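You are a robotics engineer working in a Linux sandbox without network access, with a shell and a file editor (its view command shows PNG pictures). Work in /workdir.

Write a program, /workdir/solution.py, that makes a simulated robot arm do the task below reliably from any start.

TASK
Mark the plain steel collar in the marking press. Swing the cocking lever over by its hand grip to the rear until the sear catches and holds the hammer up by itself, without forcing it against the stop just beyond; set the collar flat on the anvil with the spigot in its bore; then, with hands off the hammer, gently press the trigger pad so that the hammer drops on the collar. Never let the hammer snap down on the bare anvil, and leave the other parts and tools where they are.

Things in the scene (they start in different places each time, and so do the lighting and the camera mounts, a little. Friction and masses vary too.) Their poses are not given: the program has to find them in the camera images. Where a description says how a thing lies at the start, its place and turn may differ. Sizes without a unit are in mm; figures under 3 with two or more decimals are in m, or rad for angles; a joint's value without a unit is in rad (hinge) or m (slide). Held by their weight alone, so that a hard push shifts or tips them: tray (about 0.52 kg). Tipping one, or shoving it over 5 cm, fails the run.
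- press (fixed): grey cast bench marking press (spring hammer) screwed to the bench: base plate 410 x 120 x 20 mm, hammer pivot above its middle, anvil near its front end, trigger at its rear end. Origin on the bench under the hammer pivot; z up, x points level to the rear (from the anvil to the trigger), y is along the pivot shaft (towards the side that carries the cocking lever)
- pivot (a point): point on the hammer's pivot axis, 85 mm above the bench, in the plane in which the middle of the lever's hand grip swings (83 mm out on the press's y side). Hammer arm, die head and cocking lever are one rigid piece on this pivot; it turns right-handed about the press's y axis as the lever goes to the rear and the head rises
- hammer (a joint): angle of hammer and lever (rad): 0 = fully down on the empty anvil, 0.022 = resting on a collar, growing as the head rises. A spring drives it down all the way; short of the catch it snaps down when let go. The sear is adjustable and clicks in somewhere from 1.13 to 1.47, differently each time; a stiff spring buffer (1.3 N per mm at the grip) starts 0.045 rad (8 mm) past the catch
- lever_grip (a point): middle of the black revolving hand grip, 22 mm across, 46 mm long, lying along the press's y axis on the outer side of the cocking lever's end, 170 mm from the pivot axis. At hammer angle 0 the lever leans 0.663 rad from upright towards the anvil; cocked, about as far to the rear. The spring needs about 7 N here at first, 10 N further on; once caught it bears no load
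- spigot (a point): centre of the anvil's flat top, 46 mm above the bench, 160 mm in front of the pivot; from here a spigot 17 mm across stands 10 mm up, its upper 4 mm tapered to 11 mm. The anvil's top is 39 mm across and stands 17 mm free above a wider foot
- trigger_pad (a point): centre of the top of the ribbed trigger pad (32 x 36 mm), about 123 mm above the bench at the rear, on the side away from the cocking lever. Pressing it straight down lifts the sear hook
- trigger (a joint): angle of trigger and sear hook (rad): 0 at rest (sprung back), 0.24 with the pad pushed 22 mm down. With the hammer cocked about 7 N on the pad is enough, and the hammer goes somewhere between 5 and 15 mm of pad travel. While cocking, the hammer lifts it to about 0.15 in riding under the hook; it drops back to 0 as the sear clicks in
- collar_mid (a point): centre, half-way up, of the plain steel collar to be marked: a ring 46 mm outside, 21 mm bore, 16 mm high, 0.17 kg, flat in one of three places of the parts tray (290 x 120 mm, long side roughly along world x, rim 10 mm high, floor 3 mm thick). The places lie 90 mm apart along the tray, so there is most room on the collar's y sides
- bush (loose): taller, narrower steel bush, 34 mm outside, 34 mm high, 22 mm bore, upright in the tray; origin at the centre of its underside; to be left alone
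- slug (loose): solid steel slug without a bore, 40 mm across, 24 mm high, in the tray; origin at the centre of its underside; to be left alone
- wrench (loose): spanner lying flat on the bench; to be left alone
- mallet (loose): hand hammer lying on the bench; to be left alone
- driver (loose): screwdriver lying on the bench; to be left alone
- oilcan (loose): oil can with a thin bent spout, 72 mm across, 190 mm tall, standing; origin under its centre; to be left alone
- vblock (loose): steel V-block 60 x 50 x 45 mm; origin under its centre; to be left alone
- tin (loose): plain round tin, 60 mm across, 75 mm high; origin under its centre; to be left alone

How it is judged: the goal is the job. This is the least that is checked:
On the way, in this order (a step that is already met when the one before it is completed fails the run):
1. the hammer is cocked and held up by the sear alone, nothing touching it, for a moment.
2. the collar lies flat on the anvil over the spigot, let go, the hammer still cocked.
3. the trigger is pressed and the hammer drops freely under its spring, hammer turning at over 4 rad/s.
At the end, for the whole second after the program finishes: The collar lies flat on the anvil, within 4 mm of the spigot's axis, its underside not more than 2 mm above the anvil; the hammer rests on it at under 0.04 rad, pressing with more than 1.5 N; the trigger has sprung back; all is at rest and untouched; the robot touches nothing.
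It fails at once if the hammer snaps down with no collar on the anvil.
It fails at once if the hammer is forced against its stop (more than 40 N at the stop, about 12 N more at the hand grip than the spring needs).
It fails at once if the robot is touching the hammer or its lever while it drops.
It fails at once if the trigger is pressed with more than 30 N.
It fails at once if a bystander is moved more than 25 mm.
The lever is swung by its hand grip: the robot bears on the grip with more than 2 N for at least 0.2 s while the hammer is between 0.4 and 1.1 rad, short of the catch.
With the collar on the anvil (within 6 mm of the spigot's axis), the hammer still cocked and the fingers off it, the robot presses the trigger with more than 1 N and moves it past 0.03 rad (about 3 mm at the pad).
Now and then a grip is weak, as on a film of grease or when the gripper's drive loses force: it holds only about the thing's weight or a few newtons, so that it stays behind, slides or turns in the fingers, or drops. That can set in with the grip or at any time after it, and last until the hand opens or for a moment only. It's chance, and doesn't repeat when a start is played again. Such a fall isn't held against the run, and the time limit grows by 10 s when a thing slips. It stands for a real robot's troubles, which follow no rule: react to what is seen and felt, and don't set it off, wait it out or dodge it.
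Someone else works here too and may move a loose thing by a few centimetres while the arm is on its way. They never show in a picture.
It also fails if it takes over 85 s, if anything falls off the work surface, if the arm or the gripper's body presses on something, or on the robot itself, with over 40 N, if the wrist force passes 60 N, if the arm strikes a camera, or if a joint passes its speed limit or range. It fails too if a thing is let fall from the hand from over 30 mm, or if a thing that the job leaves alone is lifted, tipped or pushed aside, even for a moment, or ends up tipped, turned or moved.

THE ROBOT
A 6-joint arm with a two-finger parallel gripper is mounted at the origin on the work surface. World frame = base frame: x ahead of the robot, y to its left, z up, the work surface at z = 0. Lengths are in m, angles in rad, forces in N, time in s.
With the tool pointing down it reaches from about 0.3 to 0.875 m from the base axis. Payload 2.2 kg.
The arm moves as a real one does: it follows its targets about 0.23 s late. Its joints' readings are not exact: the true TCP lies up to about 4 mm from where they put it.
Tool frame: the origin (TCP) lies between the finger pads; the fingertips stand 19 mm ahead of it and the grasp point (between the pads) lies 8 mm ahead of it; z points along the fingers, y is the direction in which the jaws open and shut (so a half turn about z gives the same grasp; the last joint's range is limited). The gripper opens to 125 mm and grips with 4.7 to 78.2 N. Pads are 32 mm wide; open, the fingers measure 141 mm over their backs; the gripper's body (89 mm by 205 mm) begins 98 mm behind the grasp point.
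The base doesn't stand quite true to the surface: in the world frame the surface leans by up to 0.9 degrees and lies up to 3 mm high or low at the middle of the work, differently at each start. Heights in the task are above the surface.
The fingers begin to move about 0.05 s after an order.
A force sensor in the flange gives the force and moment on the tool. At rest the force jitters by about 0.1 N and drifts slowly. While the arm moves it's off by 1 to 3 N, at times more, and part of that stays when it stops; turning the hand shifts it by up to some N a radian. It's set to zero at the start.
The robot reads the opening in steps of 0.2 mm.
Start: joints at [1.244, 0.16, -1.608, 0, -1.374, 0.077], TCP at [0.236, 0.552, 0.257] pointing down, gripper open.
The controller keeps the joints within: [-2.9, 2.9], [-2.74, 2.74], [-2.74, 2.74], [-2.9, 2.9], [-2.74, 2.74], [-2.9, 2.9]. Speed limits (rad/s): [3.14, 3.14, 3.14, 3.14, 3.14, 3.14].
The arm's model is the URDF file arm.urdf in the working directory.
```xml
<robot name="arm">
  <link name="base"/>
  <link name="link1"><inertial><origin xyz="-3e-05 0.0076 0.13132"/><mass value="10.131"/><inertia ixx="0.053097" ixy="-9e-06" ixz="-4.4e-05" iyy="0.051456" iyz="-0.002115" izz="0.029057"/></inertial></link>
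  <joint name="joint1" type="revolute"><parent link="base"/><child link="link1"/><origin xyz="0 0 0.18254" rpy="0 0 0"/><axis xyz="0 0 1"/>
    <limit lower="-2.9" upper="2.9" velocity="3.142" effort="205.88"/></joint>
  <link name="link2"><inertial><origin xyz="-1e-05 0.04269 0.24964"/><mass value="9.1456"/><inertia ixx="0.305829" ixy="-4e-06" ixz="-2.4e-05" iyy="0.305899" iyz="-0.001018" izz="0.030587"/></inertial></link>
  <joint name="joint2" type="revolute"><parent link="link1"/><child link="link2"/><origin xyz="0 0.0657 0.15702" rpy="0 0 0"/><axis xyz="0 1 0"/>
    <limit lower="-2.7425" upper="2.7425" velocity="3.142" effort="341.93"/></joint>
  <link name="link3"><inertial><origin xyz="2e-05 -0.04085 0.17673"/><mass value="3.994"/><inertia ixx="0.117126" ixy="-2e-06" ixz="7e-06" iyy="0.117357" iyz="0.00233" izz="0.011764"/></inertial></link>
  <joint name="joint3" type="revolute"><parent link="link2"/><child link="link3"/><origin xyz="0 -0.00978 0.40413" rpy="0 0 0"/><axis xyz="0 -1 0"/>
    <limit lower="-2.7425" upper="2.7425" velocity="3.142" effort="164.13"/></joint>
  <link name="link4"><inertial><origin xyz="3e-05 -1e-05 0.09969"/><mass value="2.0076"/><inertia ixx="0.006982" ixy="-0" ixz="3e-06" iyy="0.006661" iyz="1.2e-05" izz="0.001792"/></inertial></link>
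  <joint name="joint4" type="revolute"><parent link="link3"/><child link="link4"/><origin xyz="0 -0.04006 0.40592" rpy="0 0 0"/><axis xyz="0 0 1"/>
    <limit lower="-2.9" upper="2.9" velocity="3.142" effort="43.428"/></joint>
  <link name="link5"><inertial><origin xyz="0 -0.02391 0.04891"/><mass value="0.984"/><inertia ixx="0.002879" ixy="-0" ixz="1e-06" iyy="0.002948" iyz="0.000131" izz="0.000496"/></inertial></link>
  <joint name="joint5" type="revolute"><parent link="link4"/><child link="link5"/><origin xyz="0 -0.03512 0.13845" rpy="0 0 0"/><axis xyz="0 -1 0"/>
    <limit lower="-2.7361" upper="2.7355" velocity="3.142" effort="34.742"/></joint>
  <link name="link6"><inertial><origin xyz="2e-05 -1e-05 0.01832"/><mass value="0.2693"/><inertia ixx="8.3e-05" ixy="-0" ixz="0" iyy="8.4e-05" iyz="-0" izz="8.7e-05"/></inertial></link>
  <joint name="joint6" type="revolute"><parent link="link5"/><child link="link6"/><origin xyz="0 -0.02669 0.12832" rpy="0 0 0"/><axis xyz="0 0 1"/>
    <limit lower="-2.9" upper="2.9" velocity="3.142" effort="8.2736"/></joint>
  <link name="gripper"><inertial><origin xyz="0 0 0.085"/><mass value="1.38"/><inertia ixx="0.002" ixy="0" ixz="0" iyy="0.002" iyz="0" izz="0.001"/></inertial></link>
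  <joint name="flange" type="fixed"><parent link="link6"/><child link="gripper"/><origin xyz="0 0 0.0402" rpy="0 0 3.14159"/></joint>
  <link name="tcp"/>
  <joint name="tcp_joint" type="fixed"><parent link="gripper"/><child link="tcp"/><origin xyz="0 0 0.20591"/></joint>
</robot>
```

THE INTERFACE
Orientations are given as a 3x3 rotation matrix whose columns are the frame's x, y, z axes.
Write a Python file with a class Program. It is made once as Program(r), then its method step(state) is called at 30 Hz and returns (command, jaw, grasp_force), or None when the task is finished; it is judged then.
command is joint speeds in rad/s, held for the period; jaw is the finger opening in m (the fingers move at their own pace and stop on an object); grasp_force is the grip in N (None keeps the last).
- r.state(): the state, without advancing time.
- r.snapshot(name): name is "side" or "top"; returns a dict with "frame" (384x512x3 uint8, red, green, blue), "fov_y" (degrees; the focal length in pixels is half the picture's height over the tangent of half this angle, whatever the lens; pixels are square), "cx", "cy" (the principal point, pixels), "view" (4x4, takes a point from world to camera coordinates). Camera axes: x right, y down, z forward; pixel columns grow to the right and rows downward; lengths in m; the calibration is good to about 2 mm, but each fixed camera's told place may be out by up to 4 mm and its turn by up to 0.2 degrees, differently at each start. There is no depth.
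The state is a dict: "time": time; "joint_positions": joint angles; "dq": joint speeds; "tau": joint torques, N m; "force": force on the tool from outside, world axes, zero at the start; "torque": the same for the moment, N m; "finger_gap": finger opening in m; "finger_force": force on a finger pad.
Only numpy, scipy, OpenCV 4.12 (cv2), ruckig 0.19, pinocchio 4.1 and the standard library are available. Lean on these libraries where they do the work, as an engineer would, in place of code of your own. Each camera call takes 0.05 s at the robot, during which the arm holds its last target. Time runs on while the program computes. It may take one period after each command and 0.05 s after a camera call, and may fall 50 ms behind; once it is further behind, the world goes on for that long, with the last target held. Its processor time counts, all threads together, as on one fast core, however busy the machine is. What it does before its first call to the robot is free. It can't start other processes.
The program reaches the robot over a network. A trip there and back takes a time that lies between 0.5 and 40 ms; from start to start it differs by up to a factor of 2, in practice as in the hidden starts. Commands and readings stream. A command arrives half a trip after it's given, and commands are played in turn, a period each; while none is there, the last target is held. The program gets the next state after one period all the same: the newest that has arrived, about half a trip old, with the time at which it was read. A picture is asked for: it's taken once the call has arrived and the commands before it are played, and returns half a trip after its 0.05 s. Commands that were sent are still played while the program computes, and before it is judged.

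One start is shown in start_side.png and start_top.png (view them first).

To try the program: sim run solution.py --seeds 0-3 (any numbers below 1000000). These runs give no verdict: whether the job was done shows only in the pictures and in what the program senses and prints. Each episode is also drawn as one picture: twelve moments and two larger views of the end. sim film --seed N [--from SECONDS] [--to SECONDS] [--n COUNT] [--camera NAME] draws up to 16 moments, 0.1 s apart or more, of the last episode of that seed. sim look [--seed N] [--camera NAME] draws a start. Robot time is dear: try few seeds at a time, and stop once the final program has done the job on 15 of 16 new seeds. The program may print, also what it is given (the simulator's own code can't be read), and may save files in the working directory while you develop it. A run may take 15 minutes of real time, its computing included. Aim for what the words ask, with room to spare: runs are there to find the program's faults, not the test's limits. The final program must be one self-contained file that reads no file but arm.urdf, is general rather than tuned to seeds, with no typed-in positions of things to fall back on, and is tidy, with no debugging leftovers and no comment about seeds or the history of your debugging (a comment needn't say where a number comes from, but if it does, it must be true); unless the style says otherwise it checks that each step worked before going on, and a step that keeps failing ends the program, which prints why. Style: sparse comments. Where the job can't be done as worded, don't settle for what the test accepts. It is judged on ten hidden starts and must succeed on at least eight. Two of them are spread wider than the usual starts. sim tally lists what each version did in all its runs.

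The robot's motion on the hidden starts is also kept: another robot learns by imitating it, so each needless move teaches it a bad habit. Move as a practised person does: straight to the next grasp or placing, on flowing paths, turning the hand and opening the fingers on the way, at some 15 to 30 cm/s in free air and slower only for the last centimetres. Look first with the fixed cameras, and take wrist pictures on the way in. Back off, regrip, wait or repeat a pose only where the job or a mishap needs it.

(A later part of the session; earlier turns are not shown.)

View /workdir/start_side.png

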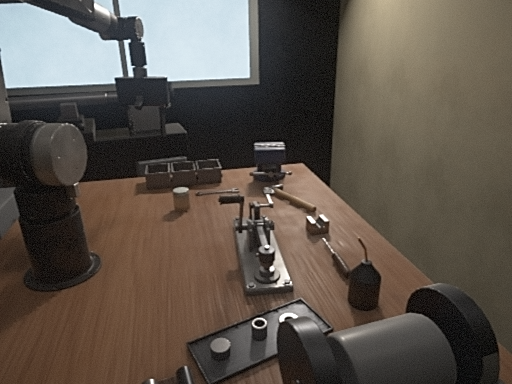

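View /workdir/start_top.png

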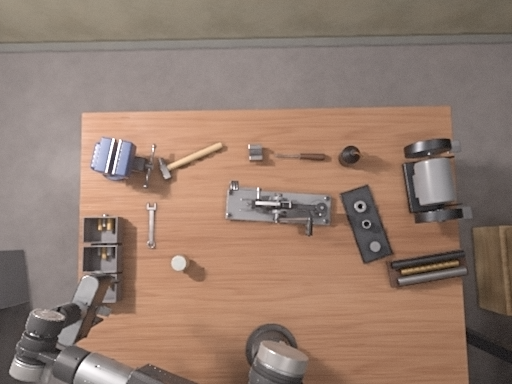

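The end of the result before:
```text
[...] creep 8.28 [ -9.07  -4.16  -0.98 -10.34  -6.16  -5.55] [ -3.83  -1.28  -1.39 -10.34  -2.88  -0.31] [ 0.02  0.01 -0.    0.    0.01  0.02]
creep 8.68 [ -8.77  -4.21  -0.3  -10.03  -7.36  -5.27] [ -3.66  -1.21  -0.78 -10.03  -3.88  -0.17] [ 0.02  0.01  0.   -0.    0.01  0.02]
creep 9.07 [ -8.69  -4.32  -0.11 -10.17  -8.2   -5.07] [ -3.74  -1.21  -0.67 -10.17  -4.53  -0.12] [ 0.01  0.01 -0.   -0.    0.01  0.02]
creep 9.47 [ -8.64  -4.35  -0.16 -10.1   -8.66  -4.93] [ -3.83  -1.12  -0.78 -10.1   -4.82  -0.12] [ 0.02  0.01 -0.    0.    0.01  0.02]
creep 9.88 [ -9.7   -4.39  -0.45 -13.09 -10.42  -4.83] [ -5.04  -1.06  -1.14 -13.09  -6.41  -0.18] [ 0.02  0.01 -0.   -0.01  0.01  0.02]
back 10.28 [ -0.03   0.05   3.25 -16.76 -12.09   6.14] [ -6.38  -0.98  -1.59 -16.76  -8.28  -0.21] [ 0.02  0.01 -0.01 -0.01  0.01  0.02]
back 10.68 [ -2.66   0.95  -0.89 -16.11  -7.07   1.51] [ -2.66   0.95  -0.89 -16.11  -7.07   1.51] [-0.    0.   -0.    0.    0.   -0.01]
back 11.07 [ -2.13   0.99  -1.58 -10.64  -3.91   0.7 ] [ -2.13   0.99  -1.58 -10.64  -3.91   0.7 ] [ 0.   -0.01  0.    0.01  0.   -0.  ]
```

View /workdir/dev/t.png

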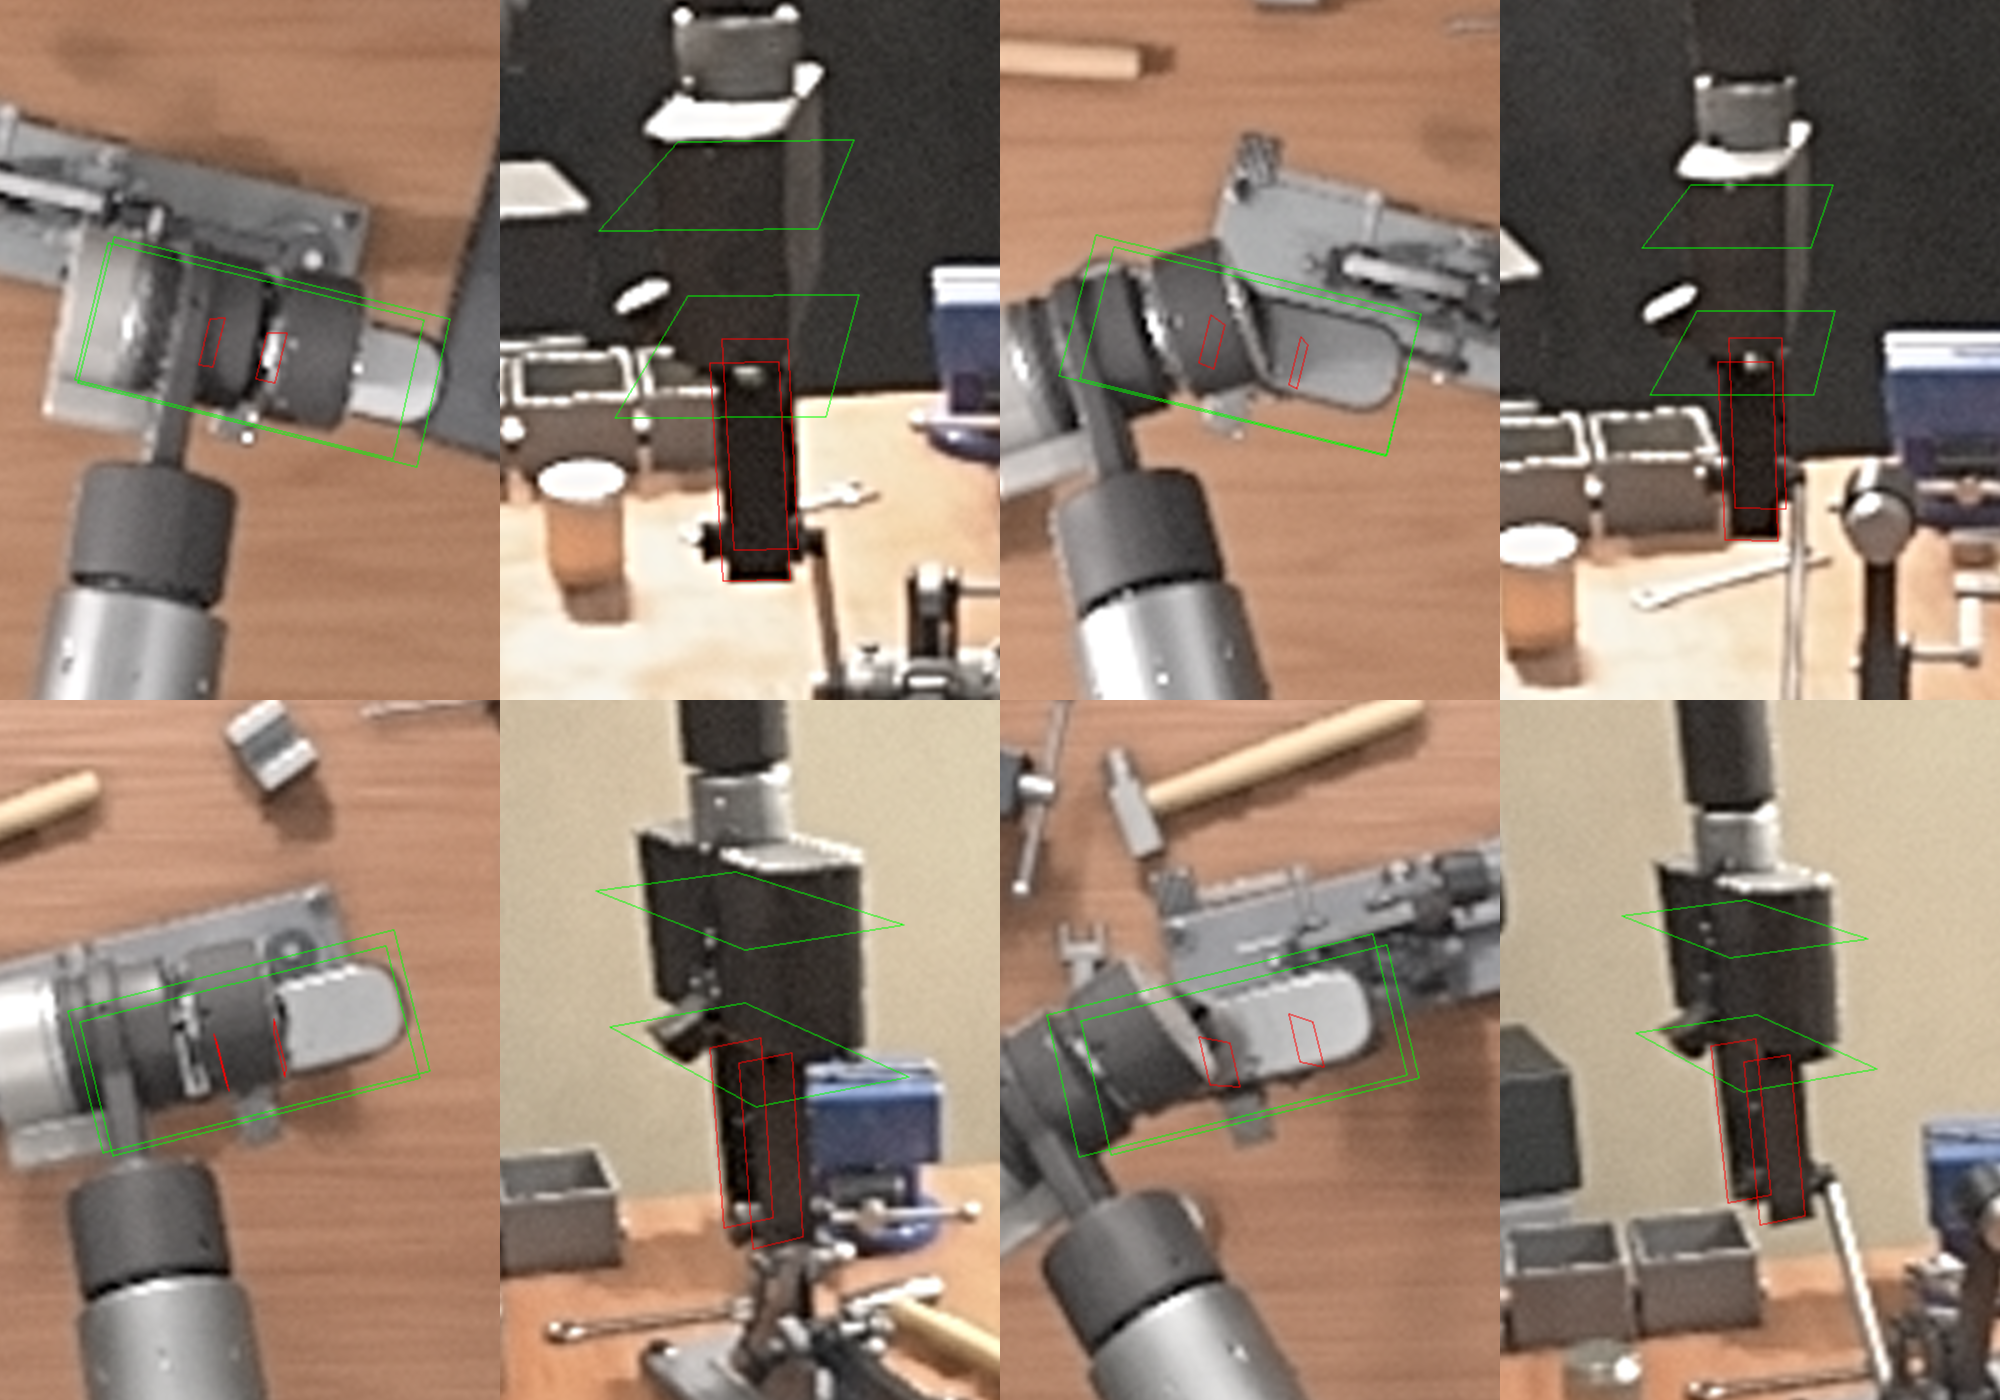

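```bash
cd /workdir; cat > solution.py <<'E'
"""Cock the marking press, set the collar on its anvil and press the trigger."""
from collections import deque

import cv2
import numpy as np
import pinocchio as pin
from scipy.ndimage import map_coordinates
from scipy.optimize import least_squares

cv2.setNumThreads(1)

DT = 1 / 30
START_JOINTS = (1.244, 0.16, -1.608, 0.0, -1.374, 0.077)
TIP = 0.019  # fingertips ahead of the TCP
SENSOR_TO_TIP = 0.265
FINGER = (0.016, 0.008)  # half width, thickness
SPEED, ACCELERATION, TURN_RADIUS = 0.27, 0.8, 0.15

# Dimensions of the press, in its own frame; slabs are half length, half width, height.
PLATE = (0.205, 0.060, 0.020)
PIVOT_Z, LEVER_R, LEVER_Y, LEVER_LEAN, GRIP_R = 0.085, 0.170, 0.083, 0.663, 0.011
ANVIL, SPIGOT_HEIGHT = np.array([-0.160, 0.0, 0.046]), 0.010
PAD_Y, PAD_Z = -0.060, 0.123

TRAY, TRAY_FLOOR = (0.145, 0.060, 0.010), 0.003
PARTS = {"collar": (0.023, 0.0105, 0.016), "bush": (0.017, 0.011, 0.034), "slug": (0.020, 0.0, 0.024)}
COLLAR_WIDTH, COLLAR_HEIGHT = 0.046, 0.016
WORK_CENTRE, WORK_HALF = (0.55, 0.0), (0.36, 0.66)

LEVER_JAW, COLLAR_JAW = 0.040, 0.068
UP = np.array([0.0, 0.0, 1.0, 0.0])


class Failure(Exception):
    pass


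def place(pose, points):
    """Points given in the frame pose = (x, y, yaw), in world coordinates."""
    c, s = np.cos(pose[2]), np.sin(pose[2])
    return np.asarray(points, float) @ np.array([[c, s, 0], [-s, c, 0], [0, 0, 1]]) + [pose[0], pose[1], 0]


def local(pose, points):
    """World points in the level frame pose = (x, y, yaw); x and y only."""
    c, s = np.cos(pose[2]), np.sin(pose[2])
    return (np.asarray(points)[..., :2] - np.asarray(pose[:2])) @ np.array([[c, -s], [s, c]])


def grip_point(hammer):
    lean = hammer - LEVER_LEAN
    return np.array([LEVER_R * np.sin(lean), LEVER_Y, PIVOT_Z + LEVER_R * np.cos(lean)])


def outside(pose, box, points):
    """How far points lie outside a rectangle (negative within)."""
    d = abs(local(pose, points)) - box[:2]
    return np.linalg.norm(np.maximum(d, 0), axis=-1) + np.minimum(d.max(-1), 0)


class Picture:
    def __init__(self, shot):
        rgb = shot["frame"].astype(np.float32)
        h, w = rgb.shape[:2]
        f = h / 2 / np.tan(np.radians(shot["fov_y"]) / 2)
        self.matrix = np.array([[f, 0, shot["cx"]], [0, f, shot["cy"]], [0, 0, 1]]) @ np.asarray(shot["view"])[:3]
        self.eye = np.linalg.inv(shot["view"])[:3, 3]
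        self.light = cv2.cvtColor(rgb, cv2.COLOR_RGB2GRAY)
        self.warmth = rgb[..., 0] - rgb[..., 2]
        tint = self.warmth / (self.light + 20)
        wood = float(np.percentile(tint[h // 2::4, w // 4:3 * w // 4:4], 65))
        self.grey = np.clip(1.5 - 2 * tint / wood, 0, 1)  # 0 on wood, 1 on metal and black things

    def project(self, points):
        p = np.asarray(points) @ self.matrix[:, :3].T + self.matrix[:, 3]
        return p[..., :2] / p[..., 2:]

    @staticmethod
    def pixels(layer, at):
        return map_coordinates(layer, [at[..., 1], at[..., 0]], order=1, mode="nearest")

    def sample(self, layer, points):
        return self.pixels(layer, self.project(points))

    def plan(self, layer, centre, half, z, step):
        """A layer laid out on the plane at height z, and the x, y of each of its cells."""
        n = np.round(np.broadcast_to(half, 2) / step).astype(int)
        corner = np.asarray(centre[:2]) - n * step
        warp = self.matrix @ np.array([[step, 0, corner[0]], [0, step, corner[1]], [0, 0, z], [0, 0, 1]])
        plan = cv2.warpPerspective(layer, warp, tuple(2 * n + 1), flags=cv2.INTER_CUBIC | cv2.WARP_INVERSE_MAP,
                                   borderMode=cv2.BORDER_REPLICATE)
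        return plan, corner + step * np.dstack(np.meshgrid(np.arange(2 * n[0] + 1), np.arange(2 * n[1] + 1)))


def search_slab(top, box, yaws, centre, half, press=None):
    """Rough pose of a grey rectangle with wood around it."""
    step = 0.006
    plan, cells = top.plan(top.grey, centre, half, box[2], step)
    if press is not None:
        plan[outside(press, PLATE, cells) < 0.005] = 0
    n = int(np.hypot(box[0], box[1]) / step) + 5
    window = step * np.dstack(np.meshgrid(np.arange(-n, n + 1), np.arange(-n, n + 1)))
    best, pose = -np.inf, None
    for yaw in yaws:
        distance = outside((0, 0, yaw), box, window)
        body, border = distance < -0.003, (distance > 0.004) & (distance < 0.022)
        score = cv2.filter2D(plan, -1, (body / body.sum() - border / border.sum()).astype(np.float32))
        _, peak, _, (u, v) = cv2.minMaxLoc(score)
        if peak > best:
            best, pose = peak, np.r_[cells[v, u], yaw]
    return pose


def fit_slab(top, box, pose):
    """Fit a slab's outline to its edges against the wood; also gives the share of the outline that agrees."""
    sides = [(np.roll([sign * box[axis], t], axis), np.roll([sign, 0], axis)) for axis in (0, 1) for sign in (-1, 1)
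             for t in np.arange(0.008 - box[1 - axis], box[1 - axis] - 0.007, 0.006)]
    points, normals = (np.pad(np.array(a, float), ((0, 0), (0, 1))) for a in zip(*sides))
    hidden = np.sum((top.eye - place(pose, points)) * place((0, 0, pose[2]), normals), 1) < 0
    points[hidden, 2] = box[2]
    offsets = np.arange(-5, 5.01, 0.25)
    for _ in range(2):
        at = top.project(place(pose, points))
        across = top.project(place(pose, points + 0.001 * normals)) - at
        across /= np.linalg.norm(across, axis=1)[:, None]
        profile = top.pixels(top.warmth, at[:, None] + offsets[:, None] * across[:, None])
        rise = np.diff(profile, axis=1)
        weight = np.clip(rise - 0.4 * rise.max(1, keepdims=True), 0, None) + 1e-9
        edge = weight @ (offsets[1:] - 0.125) / weight.sum(1)
        seen = profile[:, -1] - profile[:, 0] > 10
        if seen.sum() < 20:
            return pose, 0.0
        fit = least_squares(lambda p: (np.sum((top.project(place(p, points)) - at) * across, 1) + p[3] - edge)[seen],
                            np.r_[pose, 0], loss="cauchy", f_scale=0.25, x_scale=[0.004, 0.004, 0.02, 1], max_nfev=12)
        pose = fit.x[:3]
    return pose, np.sum(abs(fit.fun) < 0.6) / len(points)


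def find_press(top):
    pose = search_slab(top, PLATE, np.arange(0, np.pi, 0.08), WORK_CENTRE, WORK_HALF)
    pose, agreement = fit_slab(top, PLATE, pose)
    if agreement < 0.4:
        raise Failure("the press was not found")
    grip = grip_point(0) + np.linspace([0, 0, 0], [0, 0.02, 0], 8)
    return max((pose, pose + [0, 0, np.pi]), key=lambda p: top.sample(top.grey, place(p, grip)).mean())


def find_pad(top, press):
    """The trigger pad, from the part of it that overhangs the plate; it shifts with the sear's setting."""
    along = np.arange(0.125, 0.215, 0.001)
    strip = np.stack(np.meshgrid(along, PAD_Y - np.arange(0.008, 0.016, 0.002), PAD_Z), -1)[:, :, 0]
    warmth = top.sample(top.warmth, place(press, strip)).mean(0)
    kernel = np.r_[np.full(10, 1 / 20), np.full(31, -1 / 31), np.full(10, 1 / 20)]
    return np.array([along[25 + np.argmax(np.correlate(warmth, kernel))], PAD_Y, PAD_Z])


def match_part(picture, name, centre, half, base=TRAY_FLOOR, layer=None, allowed=None):
    """Best likeness to a part's bright top face within a window, and where that is."""
    outer, bore, height = PARTS[name]
    step, n = 0.001, 29
    layer = picture.light if layer is None else layer
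    plan, cells = picture.plan(layer, centre, np.asarray(half) + n * step, base + height, step)
    r = step * np.hypot(*np.mgrid[-n:n + 1, -n:n + 1])
    face = cv2.GaussianBlur(((r < outer) & (r >= bore)).astype(np.float32), (0, 0), 1.5)
    score, cells = cv2.matchTemplate(plan, face, cv2.TM_CCOEFF_NORMED), cells[n:-n, n:-n]
    if allowed is not None:
        score[~allowed(cells)] = -1
    _, peak, _, (u, v) = cv2.minMaxLoc(score)
    return peak, cells[v, u]


def rounded(corners, radius):
    """A path through (x, y, z, yaw) corners with the corners rounded off."""
    corners = np.array(corners, float)
    path, t = [corners[:1]], np.linspace(0, 1, 25)[:, None]
    for i in range(1, len(corners) - 1):
        before, corner, after = corners[i - 1:i + 2]
        a, b = (corner + (end - corner) * min(radius / (np.linalg.norm((end - corner)[:3]) + 1e-9), 1 if free else 0.5)
                for end, free in ((before, i == 1), (after, i == len(corners) - 2)))
        path.append((1 - t) ** 2 * a + 2 * t * (1 - t) * corner + t ** 2 * b)
    return np.vstack(path + [corners[-1:]])


class Hand:
    """Leads the downward-pointing hand; poses are the fingertips' x, y, z and the bearing of the jaw axis."""

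    def __init__(self):
        self.model = pin.buildModelFromUrdf("arm.urdf")
        self.data = self.model.createData()
        self.frame = self.model.getFrameId("tcp")
        self.target = np.array(START_JOINTS)
        self.pose = self.forward(self.target)
        self.speed, self.jaw, self.squeeze = 0.0, 0.125, 50.0
        self.wrenches, self.zero = deque(maxlen=30), np.zeros(6)

    def placement(self, q):
        pin.framesForwardKinematics(self.model, self.data, q)
        return self.data.oMf[self.frame]

    def forward(self, q):
        tcp = self.placement(q)
        return np.r_[tcp.translation + TIP * tcp.rotation[:, 2], np.arctan2(tcp.rotation[1, 1], tcp.rotation[0, 1])]

    def sense(self, state):
        self.tip = self.forward(np.asarray(state["joint_positions"]))[:3]
        self.gap, self.pad_force = state["finger_gap"], state["finger_force"]
        self.wrenches.append(np.r_[state["force"], state["torque"]])

    def command(self):
        c, s = np.cos(self.pose[3]), np.sin(self.pose[3])
        rotation, q = np.array([[-s, c, 0], [c, s, 0], [0, 0, -1]]), self.target
        for _ in range(3):
            tcp = self.placement(q)
            error = np.r_[self.pose[:3] + [0, 0, TIP] - tcp.translation, pin.log3(rotation @ tcp.rotation.T)]
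            jacobian = pin.computeFrameJacobian(self.model, self.data, q, self.frame, pin.LOCAL_WORLD_ALIGNED)
            q = q + np.linalg.solve(jacobian.T @ jacobian + 1e-5 * np.eye(6), jacobian.T @ error)
        q = np.clip(q, self.model.lowerPositionLimit + 0.03, self.model.upperPositionLimit - 0.03)
        dq = (q - self.target) / DT
        dq /= max(1, abs(dq).max() / 2.2)
        self.target = self.target + dq * DT
        return dq, self.jaw, self.squeeze

    def wrench(self, samples=1):
        return np.mean(list(self.wrenches)[-samples:], axis=0) - self.zero

    def tare(self, samples=5):
        self.zero = self.zero + self.wrench(samples)

    def side_force(self):
        """Level force at the fingertips, from the moment, which is steadier than the force reading."""
        w = self.wrench()
        return np.array([-w[4], w[3], 0]) / SENSOR_TO_TIP

    def bump(self):
        """Sudden rise of the upward force, free of the sensor's slow errors."""
        past = np.array(self.wrenches)[-9:-2, 2]
        return self.wrenches[-1][2] - np.median(past)

    def hold(self, seconds):
        self.speed = 0.0
        for _ in range(round(seconds / DT)):
            yield

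    def arrive(self, tolerance=0.002):
        self.speed = 0.0
        for _ in range(20):
            if np.linalg.norm(self.tip - self.pose[:3]) < tolerance:
                return
            yield

    def follow(self, path, speed=SPEED, creep=(0.0, 0.0), until=None):
        """Run along a path, its last creep[0] metres at speed creep[1]. True if until() cut it short."""
        path = np.asarray(path)
        length = np.r_[0, np.cumsum(np.linalg.norm(np.diff(path, axis=0) * [1, 1, 1, TURN_RADIUS], axis=1))]
        s = np.linspace(0, length[-1], max(int(length[-1] / 0.002), 4))
        if s[-1] < 1e-5:
            return False
        points = np.column_stack([np.interp(s, length, column) for column in path.T])
        bend = np.linalg.norm(np.gradient(np.gradient(points[:, :3], s, axis=0), s, axis=0), axis=1)
        limit = np.minimum(speed, np.sqrt(1.5 * ACCELERATION / (bend + 1e-6)))
        limit[s >= s[-1] - creep[0]] = creep[1]
        for i in reversed(range(len(s) - 1)):
            limit[i] = min(limit[i], np.sqrt(limit[i + 1] ** 2 + 1.5 * ACCELERATION * s[1]))
        done = 0.0
        while done < s[-1]:
            self.speed = min(self.speed + ACCELERATION * DT, max(np.interp(done + self.speed * DT / 2, s, limit), 0.01))
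            done += self.speed * DT
            self.pose = np.array([np.interp(done, s, column) for column in points.T])
            yield
            if until is not None and until():
                return True
        self.speed = creep[1]
        return False

    def move(self, *corners, radius=0.06, **options):
        return (yield from self.follow(rounded([self.pose, *corners], radius), **options))

    def stop_here(self, lift=0.0):
        self.pose = np.r_[self.tip + [0, 0, lift], self.pose[3]]
        self.speed = 0.0


class Program:
    def __init__(self, robot):
        self.hand = Hand()
        self.robot = robot
        self.job = self.work()

    def step(self, state):
        self.hand.sense(state)
        try:
            next(self.job)
        except StopIteration:
            return None
        except Failure as failure:
            print("Stopped:", failure)
            return None
        return self.hand.command()

    def look(self, camera):
        return Picture(self.robot.snapshot(camera))

    def at(self, point, turn):
        """Hand pose at a point of the press, the jaw axis turned from the press's x axis."""
        return np.r_[place(self.press, point) + self.shift, self.press[2] + turn]

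    def work(self):
        top = self.look("top")
        self.press, self.shift = find_press(top), np.zeros(3)
        self.pad = find_pad(top, self.press)
        self.tray = search_slab(top, TRAY, np.arange(-0.8, 0.81, 0.08), WORK_CENTRE, WORK_HALF, self.press)
        yield from self.cock()
        self.survey()
        way = [self.hand.pose + 0.06 * UP, self.at([-0.13, LEVER_Y + 0.004, 0.22], -np.pi)]
        if not (yield from self.pick(way)):
            raise Failure("pick")
        if not (yield from self.set_down()):
            raise Failure("set")
        yield from self.fire()

    def cock(self):
        """Swing the lever with its grip rolling loosely between the fingers, the front finger bearing on it."""
        hand = self.hand
        rear = place((0, 0, self.press[2]), [1, 0, 0])
        slack = LEVER_JAW / 2 - GRIP_R

        def on_grip(hammer, ahead=slack):
            return self.at(grip_point(hammer) + [ahead, 0.004, -0.015], -np.pi)

        def arc(first, last):
            return [on_grip(a, slack + 0.003) for a in np.linspace(first, last, 50)]

        def load():
            return -hand.side_force() @ rear

        def lean():
            return np.arcsin(np.clip((local(self.press, hand.tip - self.shift)[0] - slack) / LEVER_R, -1, 1))

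        hand.jaw = LEVER_JAW + 0.016
        yield from hand.move(on_grip(0, 0) + 0.075 * UP, on_grip(0, 0), radius=0.045)
        yield from hand.arrive(0.006)
        hand.tare(3)
        hand.jaw = LEVER_JAW + 0.016
        hand.jaw = LEVER_JAW
        yield from hand.hold(0.1)
        if not (yield from hand.move(on_grip(0, slack + 0.022), speed=0.04, until=lambda: load() > 1.5)):
            raise Failure("the lever's grip was not felt")
        self.shift = rear * ((hand.tip - on_grip(0)[:3]) @ rear)

        efforts = []

        def at_buffer():
            efforts.append((lean(), load() * np.cos(lean())))
            angle, effort = np.array(efforts).T
            if angle[-1] < 1.10 - LEVER_LEAN:
                return False
            spring = np.median(effort[(angle > -0.2) & (angle < 0.3)])
            recent = effort[angle > angle[-1] - 0.05].min()
            return effort[-1] > max(1.1 * spring, recent + 2.2)

        path = [hand.pose] + arc(0.12, 1.60)
        if not (yield from hand.follow(path, speed=0.18, creep=((1.60 - 1.12) * LEVER_R, 0.03), until=at_buffer)):
            raise Failure("no buffer")
        hand.stop_here()
        hand.jaw = LEVER_JAW + 0.010
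        while hand.jaw < LEVER_JAW + 0.05:
            yield
            hand.jaw += 0.003
            if load() < 2.5:
                return
        yield from hand.hold(0.3)
        if load() > 2.5:
            raise Failure("not caught")

    def survey(self):
        top = self.top = self.look("top")
        tray = search_slab(top, TRAY, self.tray[2] + np.arange(-0.24, 0.25, 0.08), self.tray, 0.22, self.press)
        self.tray = fit_slab(top, TRAY, tray)[0]
        self.parts = {}
        for name in PARTS:
            likeness, xy = match_part(top, name, self.tray, (0.14, 0.10), allowed=lambda p: outside(self.tray, TRAY, p) < -0.012)
            self.parts[name] = xy
            self.note(name, likeness, xy)

    def note(self, *a):
        pass

    def obstruction(self, xy, yaw, z):
        """Share of the gripper body's footprint, with a margin, that is covered by things other than press and tray."""
        u, v = (a.ravel() for a in np.meshgrid(np.arange(-0.12, 0.121, 0.008), np.arange(-0.072, 0.05, 0.008)))
        keep = (v > -0.05) | (abs(u) < 0.03)
        spots = place((*xy, yaw), np.c_[u[keep], v[keep], np.zeros(keep.sum())])
        covered = 0.0
        for height in (0.04, z + 0.12):
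            points = spots + [0, 0, height]
            ground = self.top.eye + (points - self.top.eye) * (self.top.eye[2] - 0.01) / (self.top.eye[2] - height)
            unknown = (outside(self.tray, TRAY, ground) > 0.008) & (outside(self.press, PLATE, ground) > 0.008)
            covered += np.mean(self.top.sample(self.top.grey, points) * unknown)
        return covered / 2

    def grasp_yaw(self, collar):
        """The turn of the hand that leaves most room for fingers and body."""
        reach = COLLAR_JAW / 2 + FINGER[1]
        corners = [[a * reach, b * FINGER[0], 0] for a in (-1, 1) for b in (-1, 1)]
        final = self.press[2] - np.pi / 2
        most = np.arctan2(collar[1], collar[0]) + 1.15

        def cost(yaw):
            frame = (*collar, yaw)
            parts = min(outside(frame, (reach, FINGER[0]), self.parts[name]) - PARTS[name][0] for name in ("bush", "slug"))
            rim = abs(outside(self.tray, TRAY, place(frame, corners))).min() - 0.002
            return ((max(0, 0.018 - parts) / 0.006) ** 2 + (max(0, 0.008 - rim) / 0.004) ** 2
                    + 100 * self.obstruction(collar, yaw, 0) + 0.3 * abs(yaw - final))

        return min(np.arange(most - np.pi - 0.2, most, 0.1), key=cost)

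    def pick(self, way):
        hand = self.hand
        collar, floor = self.parts["collar"], TRAY_FLOOR
        yaw = self.grasp_yaw(collar)
        goal = np.r_[collar + self.shift[:2], floor - 0.012, yaw]
        over = goal + 0.13 * UP
        yield from hand.move(*way, over, goal, until=lambda: hand.pose[2] < 0.13)
        hand.jaw = COLLAR_JAW
        side = self.look("side")
        self.note("late", match_part(side, "collar", collar, 0.05))
        touched = yield from hand.move(np.r_[goal[:2], hand.pose[2] - 0.03, yaw], goal, creep=(0.021, 0.02),
                                       until=lambda: hand.bump() > (2.5 if hand.tip[2] < floor + 0.014 else 6))
        if not touched or hand.tip[2] > floor + 0.011:
            return False
        self.ground = hand.tip[2] - floor
        self.note("ground", self.ground, "shift", self.shift, "yaw", yaw)
        hand.pose = np.r_[goal[:2], hand.tip[2] + 0.002, yaw]
        yield from hand.hold(0.2)
        while hand.jaw > COLLAR_WIDTH - 0.008:
            hand.jaw -= 0.002
            yield
        hand.jaw = 0.0
        yield from hand.hold(0.2)
        return abs(hand.gap - COLLAR_WIDTH) < 0.002

    def set_down(self):
        hand = self.hand
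        seat = self.at(ANVIL, -np.pi / 2) + (self.ground + 0.002) * UP

        def lost():
            return hand.gap < COLLAR_WIDTH - 0.004

        if (yield from hand.move(np.r_[hand.pose[:2], 0.10, hand.pose[3]], seat + 0.05 * UP, seat + 0.016 * UP,
                                 radius=0.04, creep=(0.002, 0.02), until=lost)):
            return False
        yield from hand.hold(0.4)
        hand.tare()
        self.look("side")
        still = deque(maxlen=8)
        for _ in range(120):
            push, side = hand.wrench()[2], hand.side_force()
            hand.pose[2] -= DT * np.clip(0.002 * (9 - push), -0.02, 0.018)
            size = np.linalg.norm(side) + 1e-9
            hand.pose[:3] += DT * side / size * np.clip(0.004 * (size - 0.7), 0, 0.015)
            yield
            still.append(hand.tip[2] if push > 5 else np.nan)
            if len(still) == still.maxlen and np.ptp(still) < 0.0004:
                break
        self.note("seat", (hand.tip - seat[:3]) * 1e3, hand.wrench(5))
        if hand.tip[2] - seat[2] > SPIGOT_HEIGHT / 2:
            self.look("side")
            return False
        self.seat = hand.tip[2] - 0.002 - ANVIL[2]
        hand.jaw = COLLAR_JAW
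        hand.stop_here()
        yield from hand.hold(0.25)
        return True

    def fire(self):
        hand = self.hand
        turn = -np.pi / 2 - 0.6
        pad = self.at(self.pad, turn) + self.seat * UP

        def close():
            if hand.tip[2] > 0.09:
                hand.jaw = 0.0

        yield from hand.move(hand.pose + 0.06 * UP, self.at([ANVIL[0], -0.07, 0.205], -np.pi / 2),
                             pad + 0.08 * UP, pad + 0.012 * UP, radius=0.05, until=close)
        self.look("side")
        self.look("top")
        if not (yield from hand.move(pad - 0.015 * UP, speed=0.025, until=lambda: hand.bump() > 1.5)):
            raise Failure("pad")
        self.note("pad", hand.tip - pad[:3])
        start = hand.tip[2]
        hand.zero = np.median(list(hand.wrenches)[-10:-3], axis=0)
        yield from hand.move(np.r_[pad[:2], start - 0.019, pad[3]], speed=0.025, until=lambda: hand.wrench()[2] > 16)
        yield from hand.hold(0.4)
        yield from hand.move(pad + 0.04 * UP, speed=0.15)
        yield from hand.hold(0.4)
        self.look("side")
        self.look("top")
E
cat > dev/wrap.py <<'E'

import pickle as _pk
_P = Program
class _R:
    def __init__(s, r, shots): s.r, s.shots = r, shots
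    def state(s): return s.r.state()
    def snapshot(s, n):
        x = s.r.snapshot(n); s.shots.append((n, x, s.r.state())); return x
def _where(g):
    out = []
    while g is not None and getattr(g, 'gi_frame', None) is not None:
        out.append('%s:%d' % (g.gi_code.co_name, g.gi_frame.f_lineno)); g = g.gi_yieldfrom
    return out
class Program(_P):
    def __init__(s, r):
        np.set_printoptions(precision=4, suppress=True, linewidth=200)
        s._log, s._shots, s._t = [], [], 0
        super().__init__(_R(r, s._shots))
    def note(s, *a): print('%.1f' % s._t, *a)
    def step(s, st):
        s._t = st['time']
        try: out = super().step(st)
        except Exception:
            import traceback; traceback.print_exc(); out = None
        s._log.append((_where(s.job), st, s.hand.pose.copy(), s.hand.tip.copy(), s.hand.jaw, s.hand.zero.copy()))
        if out is None:
            name = 'data/r_%05d.pkl' % (abs(s._shots[0][1]['view'][0][3]) * 1e7 % 1e5); print(name)
            _pk.dump(dict(log=s._log, shots=s._shots, **{k: v for k, v in vars(s).items() if isinstance(v, (np.ndarray, float))}), open(name, 'wb'))
        return out
E
cat > dev/go.sh <<'E'
cd /workdir; cat solution.py dev/wrap.py $2 > dev/logged.py; sim run dev/logged.py --seeds $1
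E
cat > dev/pl.py <<'E'
import pickle,sys,numpy as np
np.set_printoptions(precision=2,suppress=True,linewidth=200)
d=pickle.load(open(sys.argv[1],'rb'));p=d['press'];t0,t1,k=map(float,sys.argv[2:5])
c,s=np.cos(p[2]),np.sin(p[2]);R=np.array([[c,s,0],[-s,c,0],[0,0,1]]);o=np.r_[p[:2],0]
for i,(w,st,pose,tip,jaw,z) in enumerate(d['log']):
    if t0<=st['time']<=t1 and i%k==0: print(w[1] if len(w)>1 else w,'%.2f'%st['time'],R@(tip-o)*1e3,R@(pose[:3]-tip)*1e3,R@(st['force']-z[:3]),R@(st['torque']-z[3:]),'%.1f %.1f %.2f'%(jaw*1e3,st['finger_gap']*1e3,st['finger_force']))
E
sh dev/go.sh 0-2
```

```text
seed 0: ran (24.27 s, 0.17 s of it while the program computed)
  peaks (forces smoothed over 0.04 s; joint_speed as a share of its limit): {'wrist_N': 18.41, 'joint_speed': 0.48}
  printed:
    8.1 collar 0.9554274678230286 [ 0.5586 -0.4227]
    8.1 bush 0.8398550748825073 [ 0.3996 -0.3737]
    8.1 slug 0.9766611456871033 [ 0.4876 -0.3957]
    11.0 late (0.4930118918418884, array([ 0.5846, -0.4727]))
    12.6 ground -0.0038192378076880662 shift [0.0004 0.0014 0.    ] yaw 0.36064066413517937
    17.2 seat [-2.1606  1.9252  1.6333] [-2.7493  1.6353 17.6182  0.4024  1.0409 -0.0251]
    20.8 pad [ 0.0003 -0.0001  0.0027]
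    data/r_65211.pkl
seed 1: ran (16.25 s, 0.17 s of it while the program computed)
  peaks (forces smoothed over 0.04 s; joint_speed as a share of its limit): {'wrist_N': 15.79, 'joint_speed': 0.46}
  printed:
    6.5 collar 0.9396699070930481 [ 0.6185 -0.2485]
    6.5 bush 0.8205381631851196 [ 0.6955 -0.2345]
    6.5 slug 0.9643121957778931 [ 0.5115 -0.2615]
    9.1 late (0.9538186192512512, array([ 0.6225, -0.2655]))
    10.7 ground -0.0027117417919971043 shift [ 0.0006 -0.0024 -0.    ] yaw 0.22640924148831632
    14.9 seat [ 1.1768 -0.5     7.5026] [-3.2874  0.224  16.3929  0.1086  0.8552  0.009 ]
    Stopped: set
    data/r_84163.pkl
seed 2: ran (17.04 s, 0.17 s of it while the program computed)
  peaks (forces smoothed over 0.04 s; joint_speed as a share of its limit): {'wrist_N': 17.93, 'joint_speed': 0.38}
  printed:
    7.5 collar 0.9360624551773071 [ 0.634  -0.3013]
    7.5 bush 0.8780156970024109 [ 0.703  -0.2793]
    7.5 slug 0.9702651500701904 [ 0.53   -0.3203]
    10.1 late (0.896920919418335, array([ 0.628 , -0.3043]))
    11.8 ground -0.00642375781635448 shift [0.0004 0.0017 0.    ] yaw -0.4352718936166058
    15.7 seat [ 1.9993 -0.8929 10.9299] [-2.8306  1.1931 19.4505  0.335   0.8531  0.0004]
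    Stopped: set
    data/r_30283.pkl
seed 0 drawn, picture: /workdir/pics/film_9_0.png
seed 1 drawn, picture: /workdir/pics/film_9_1.png
seed 2 drawn, picture: /workdir/pics/film_9_2.png
3 run
```

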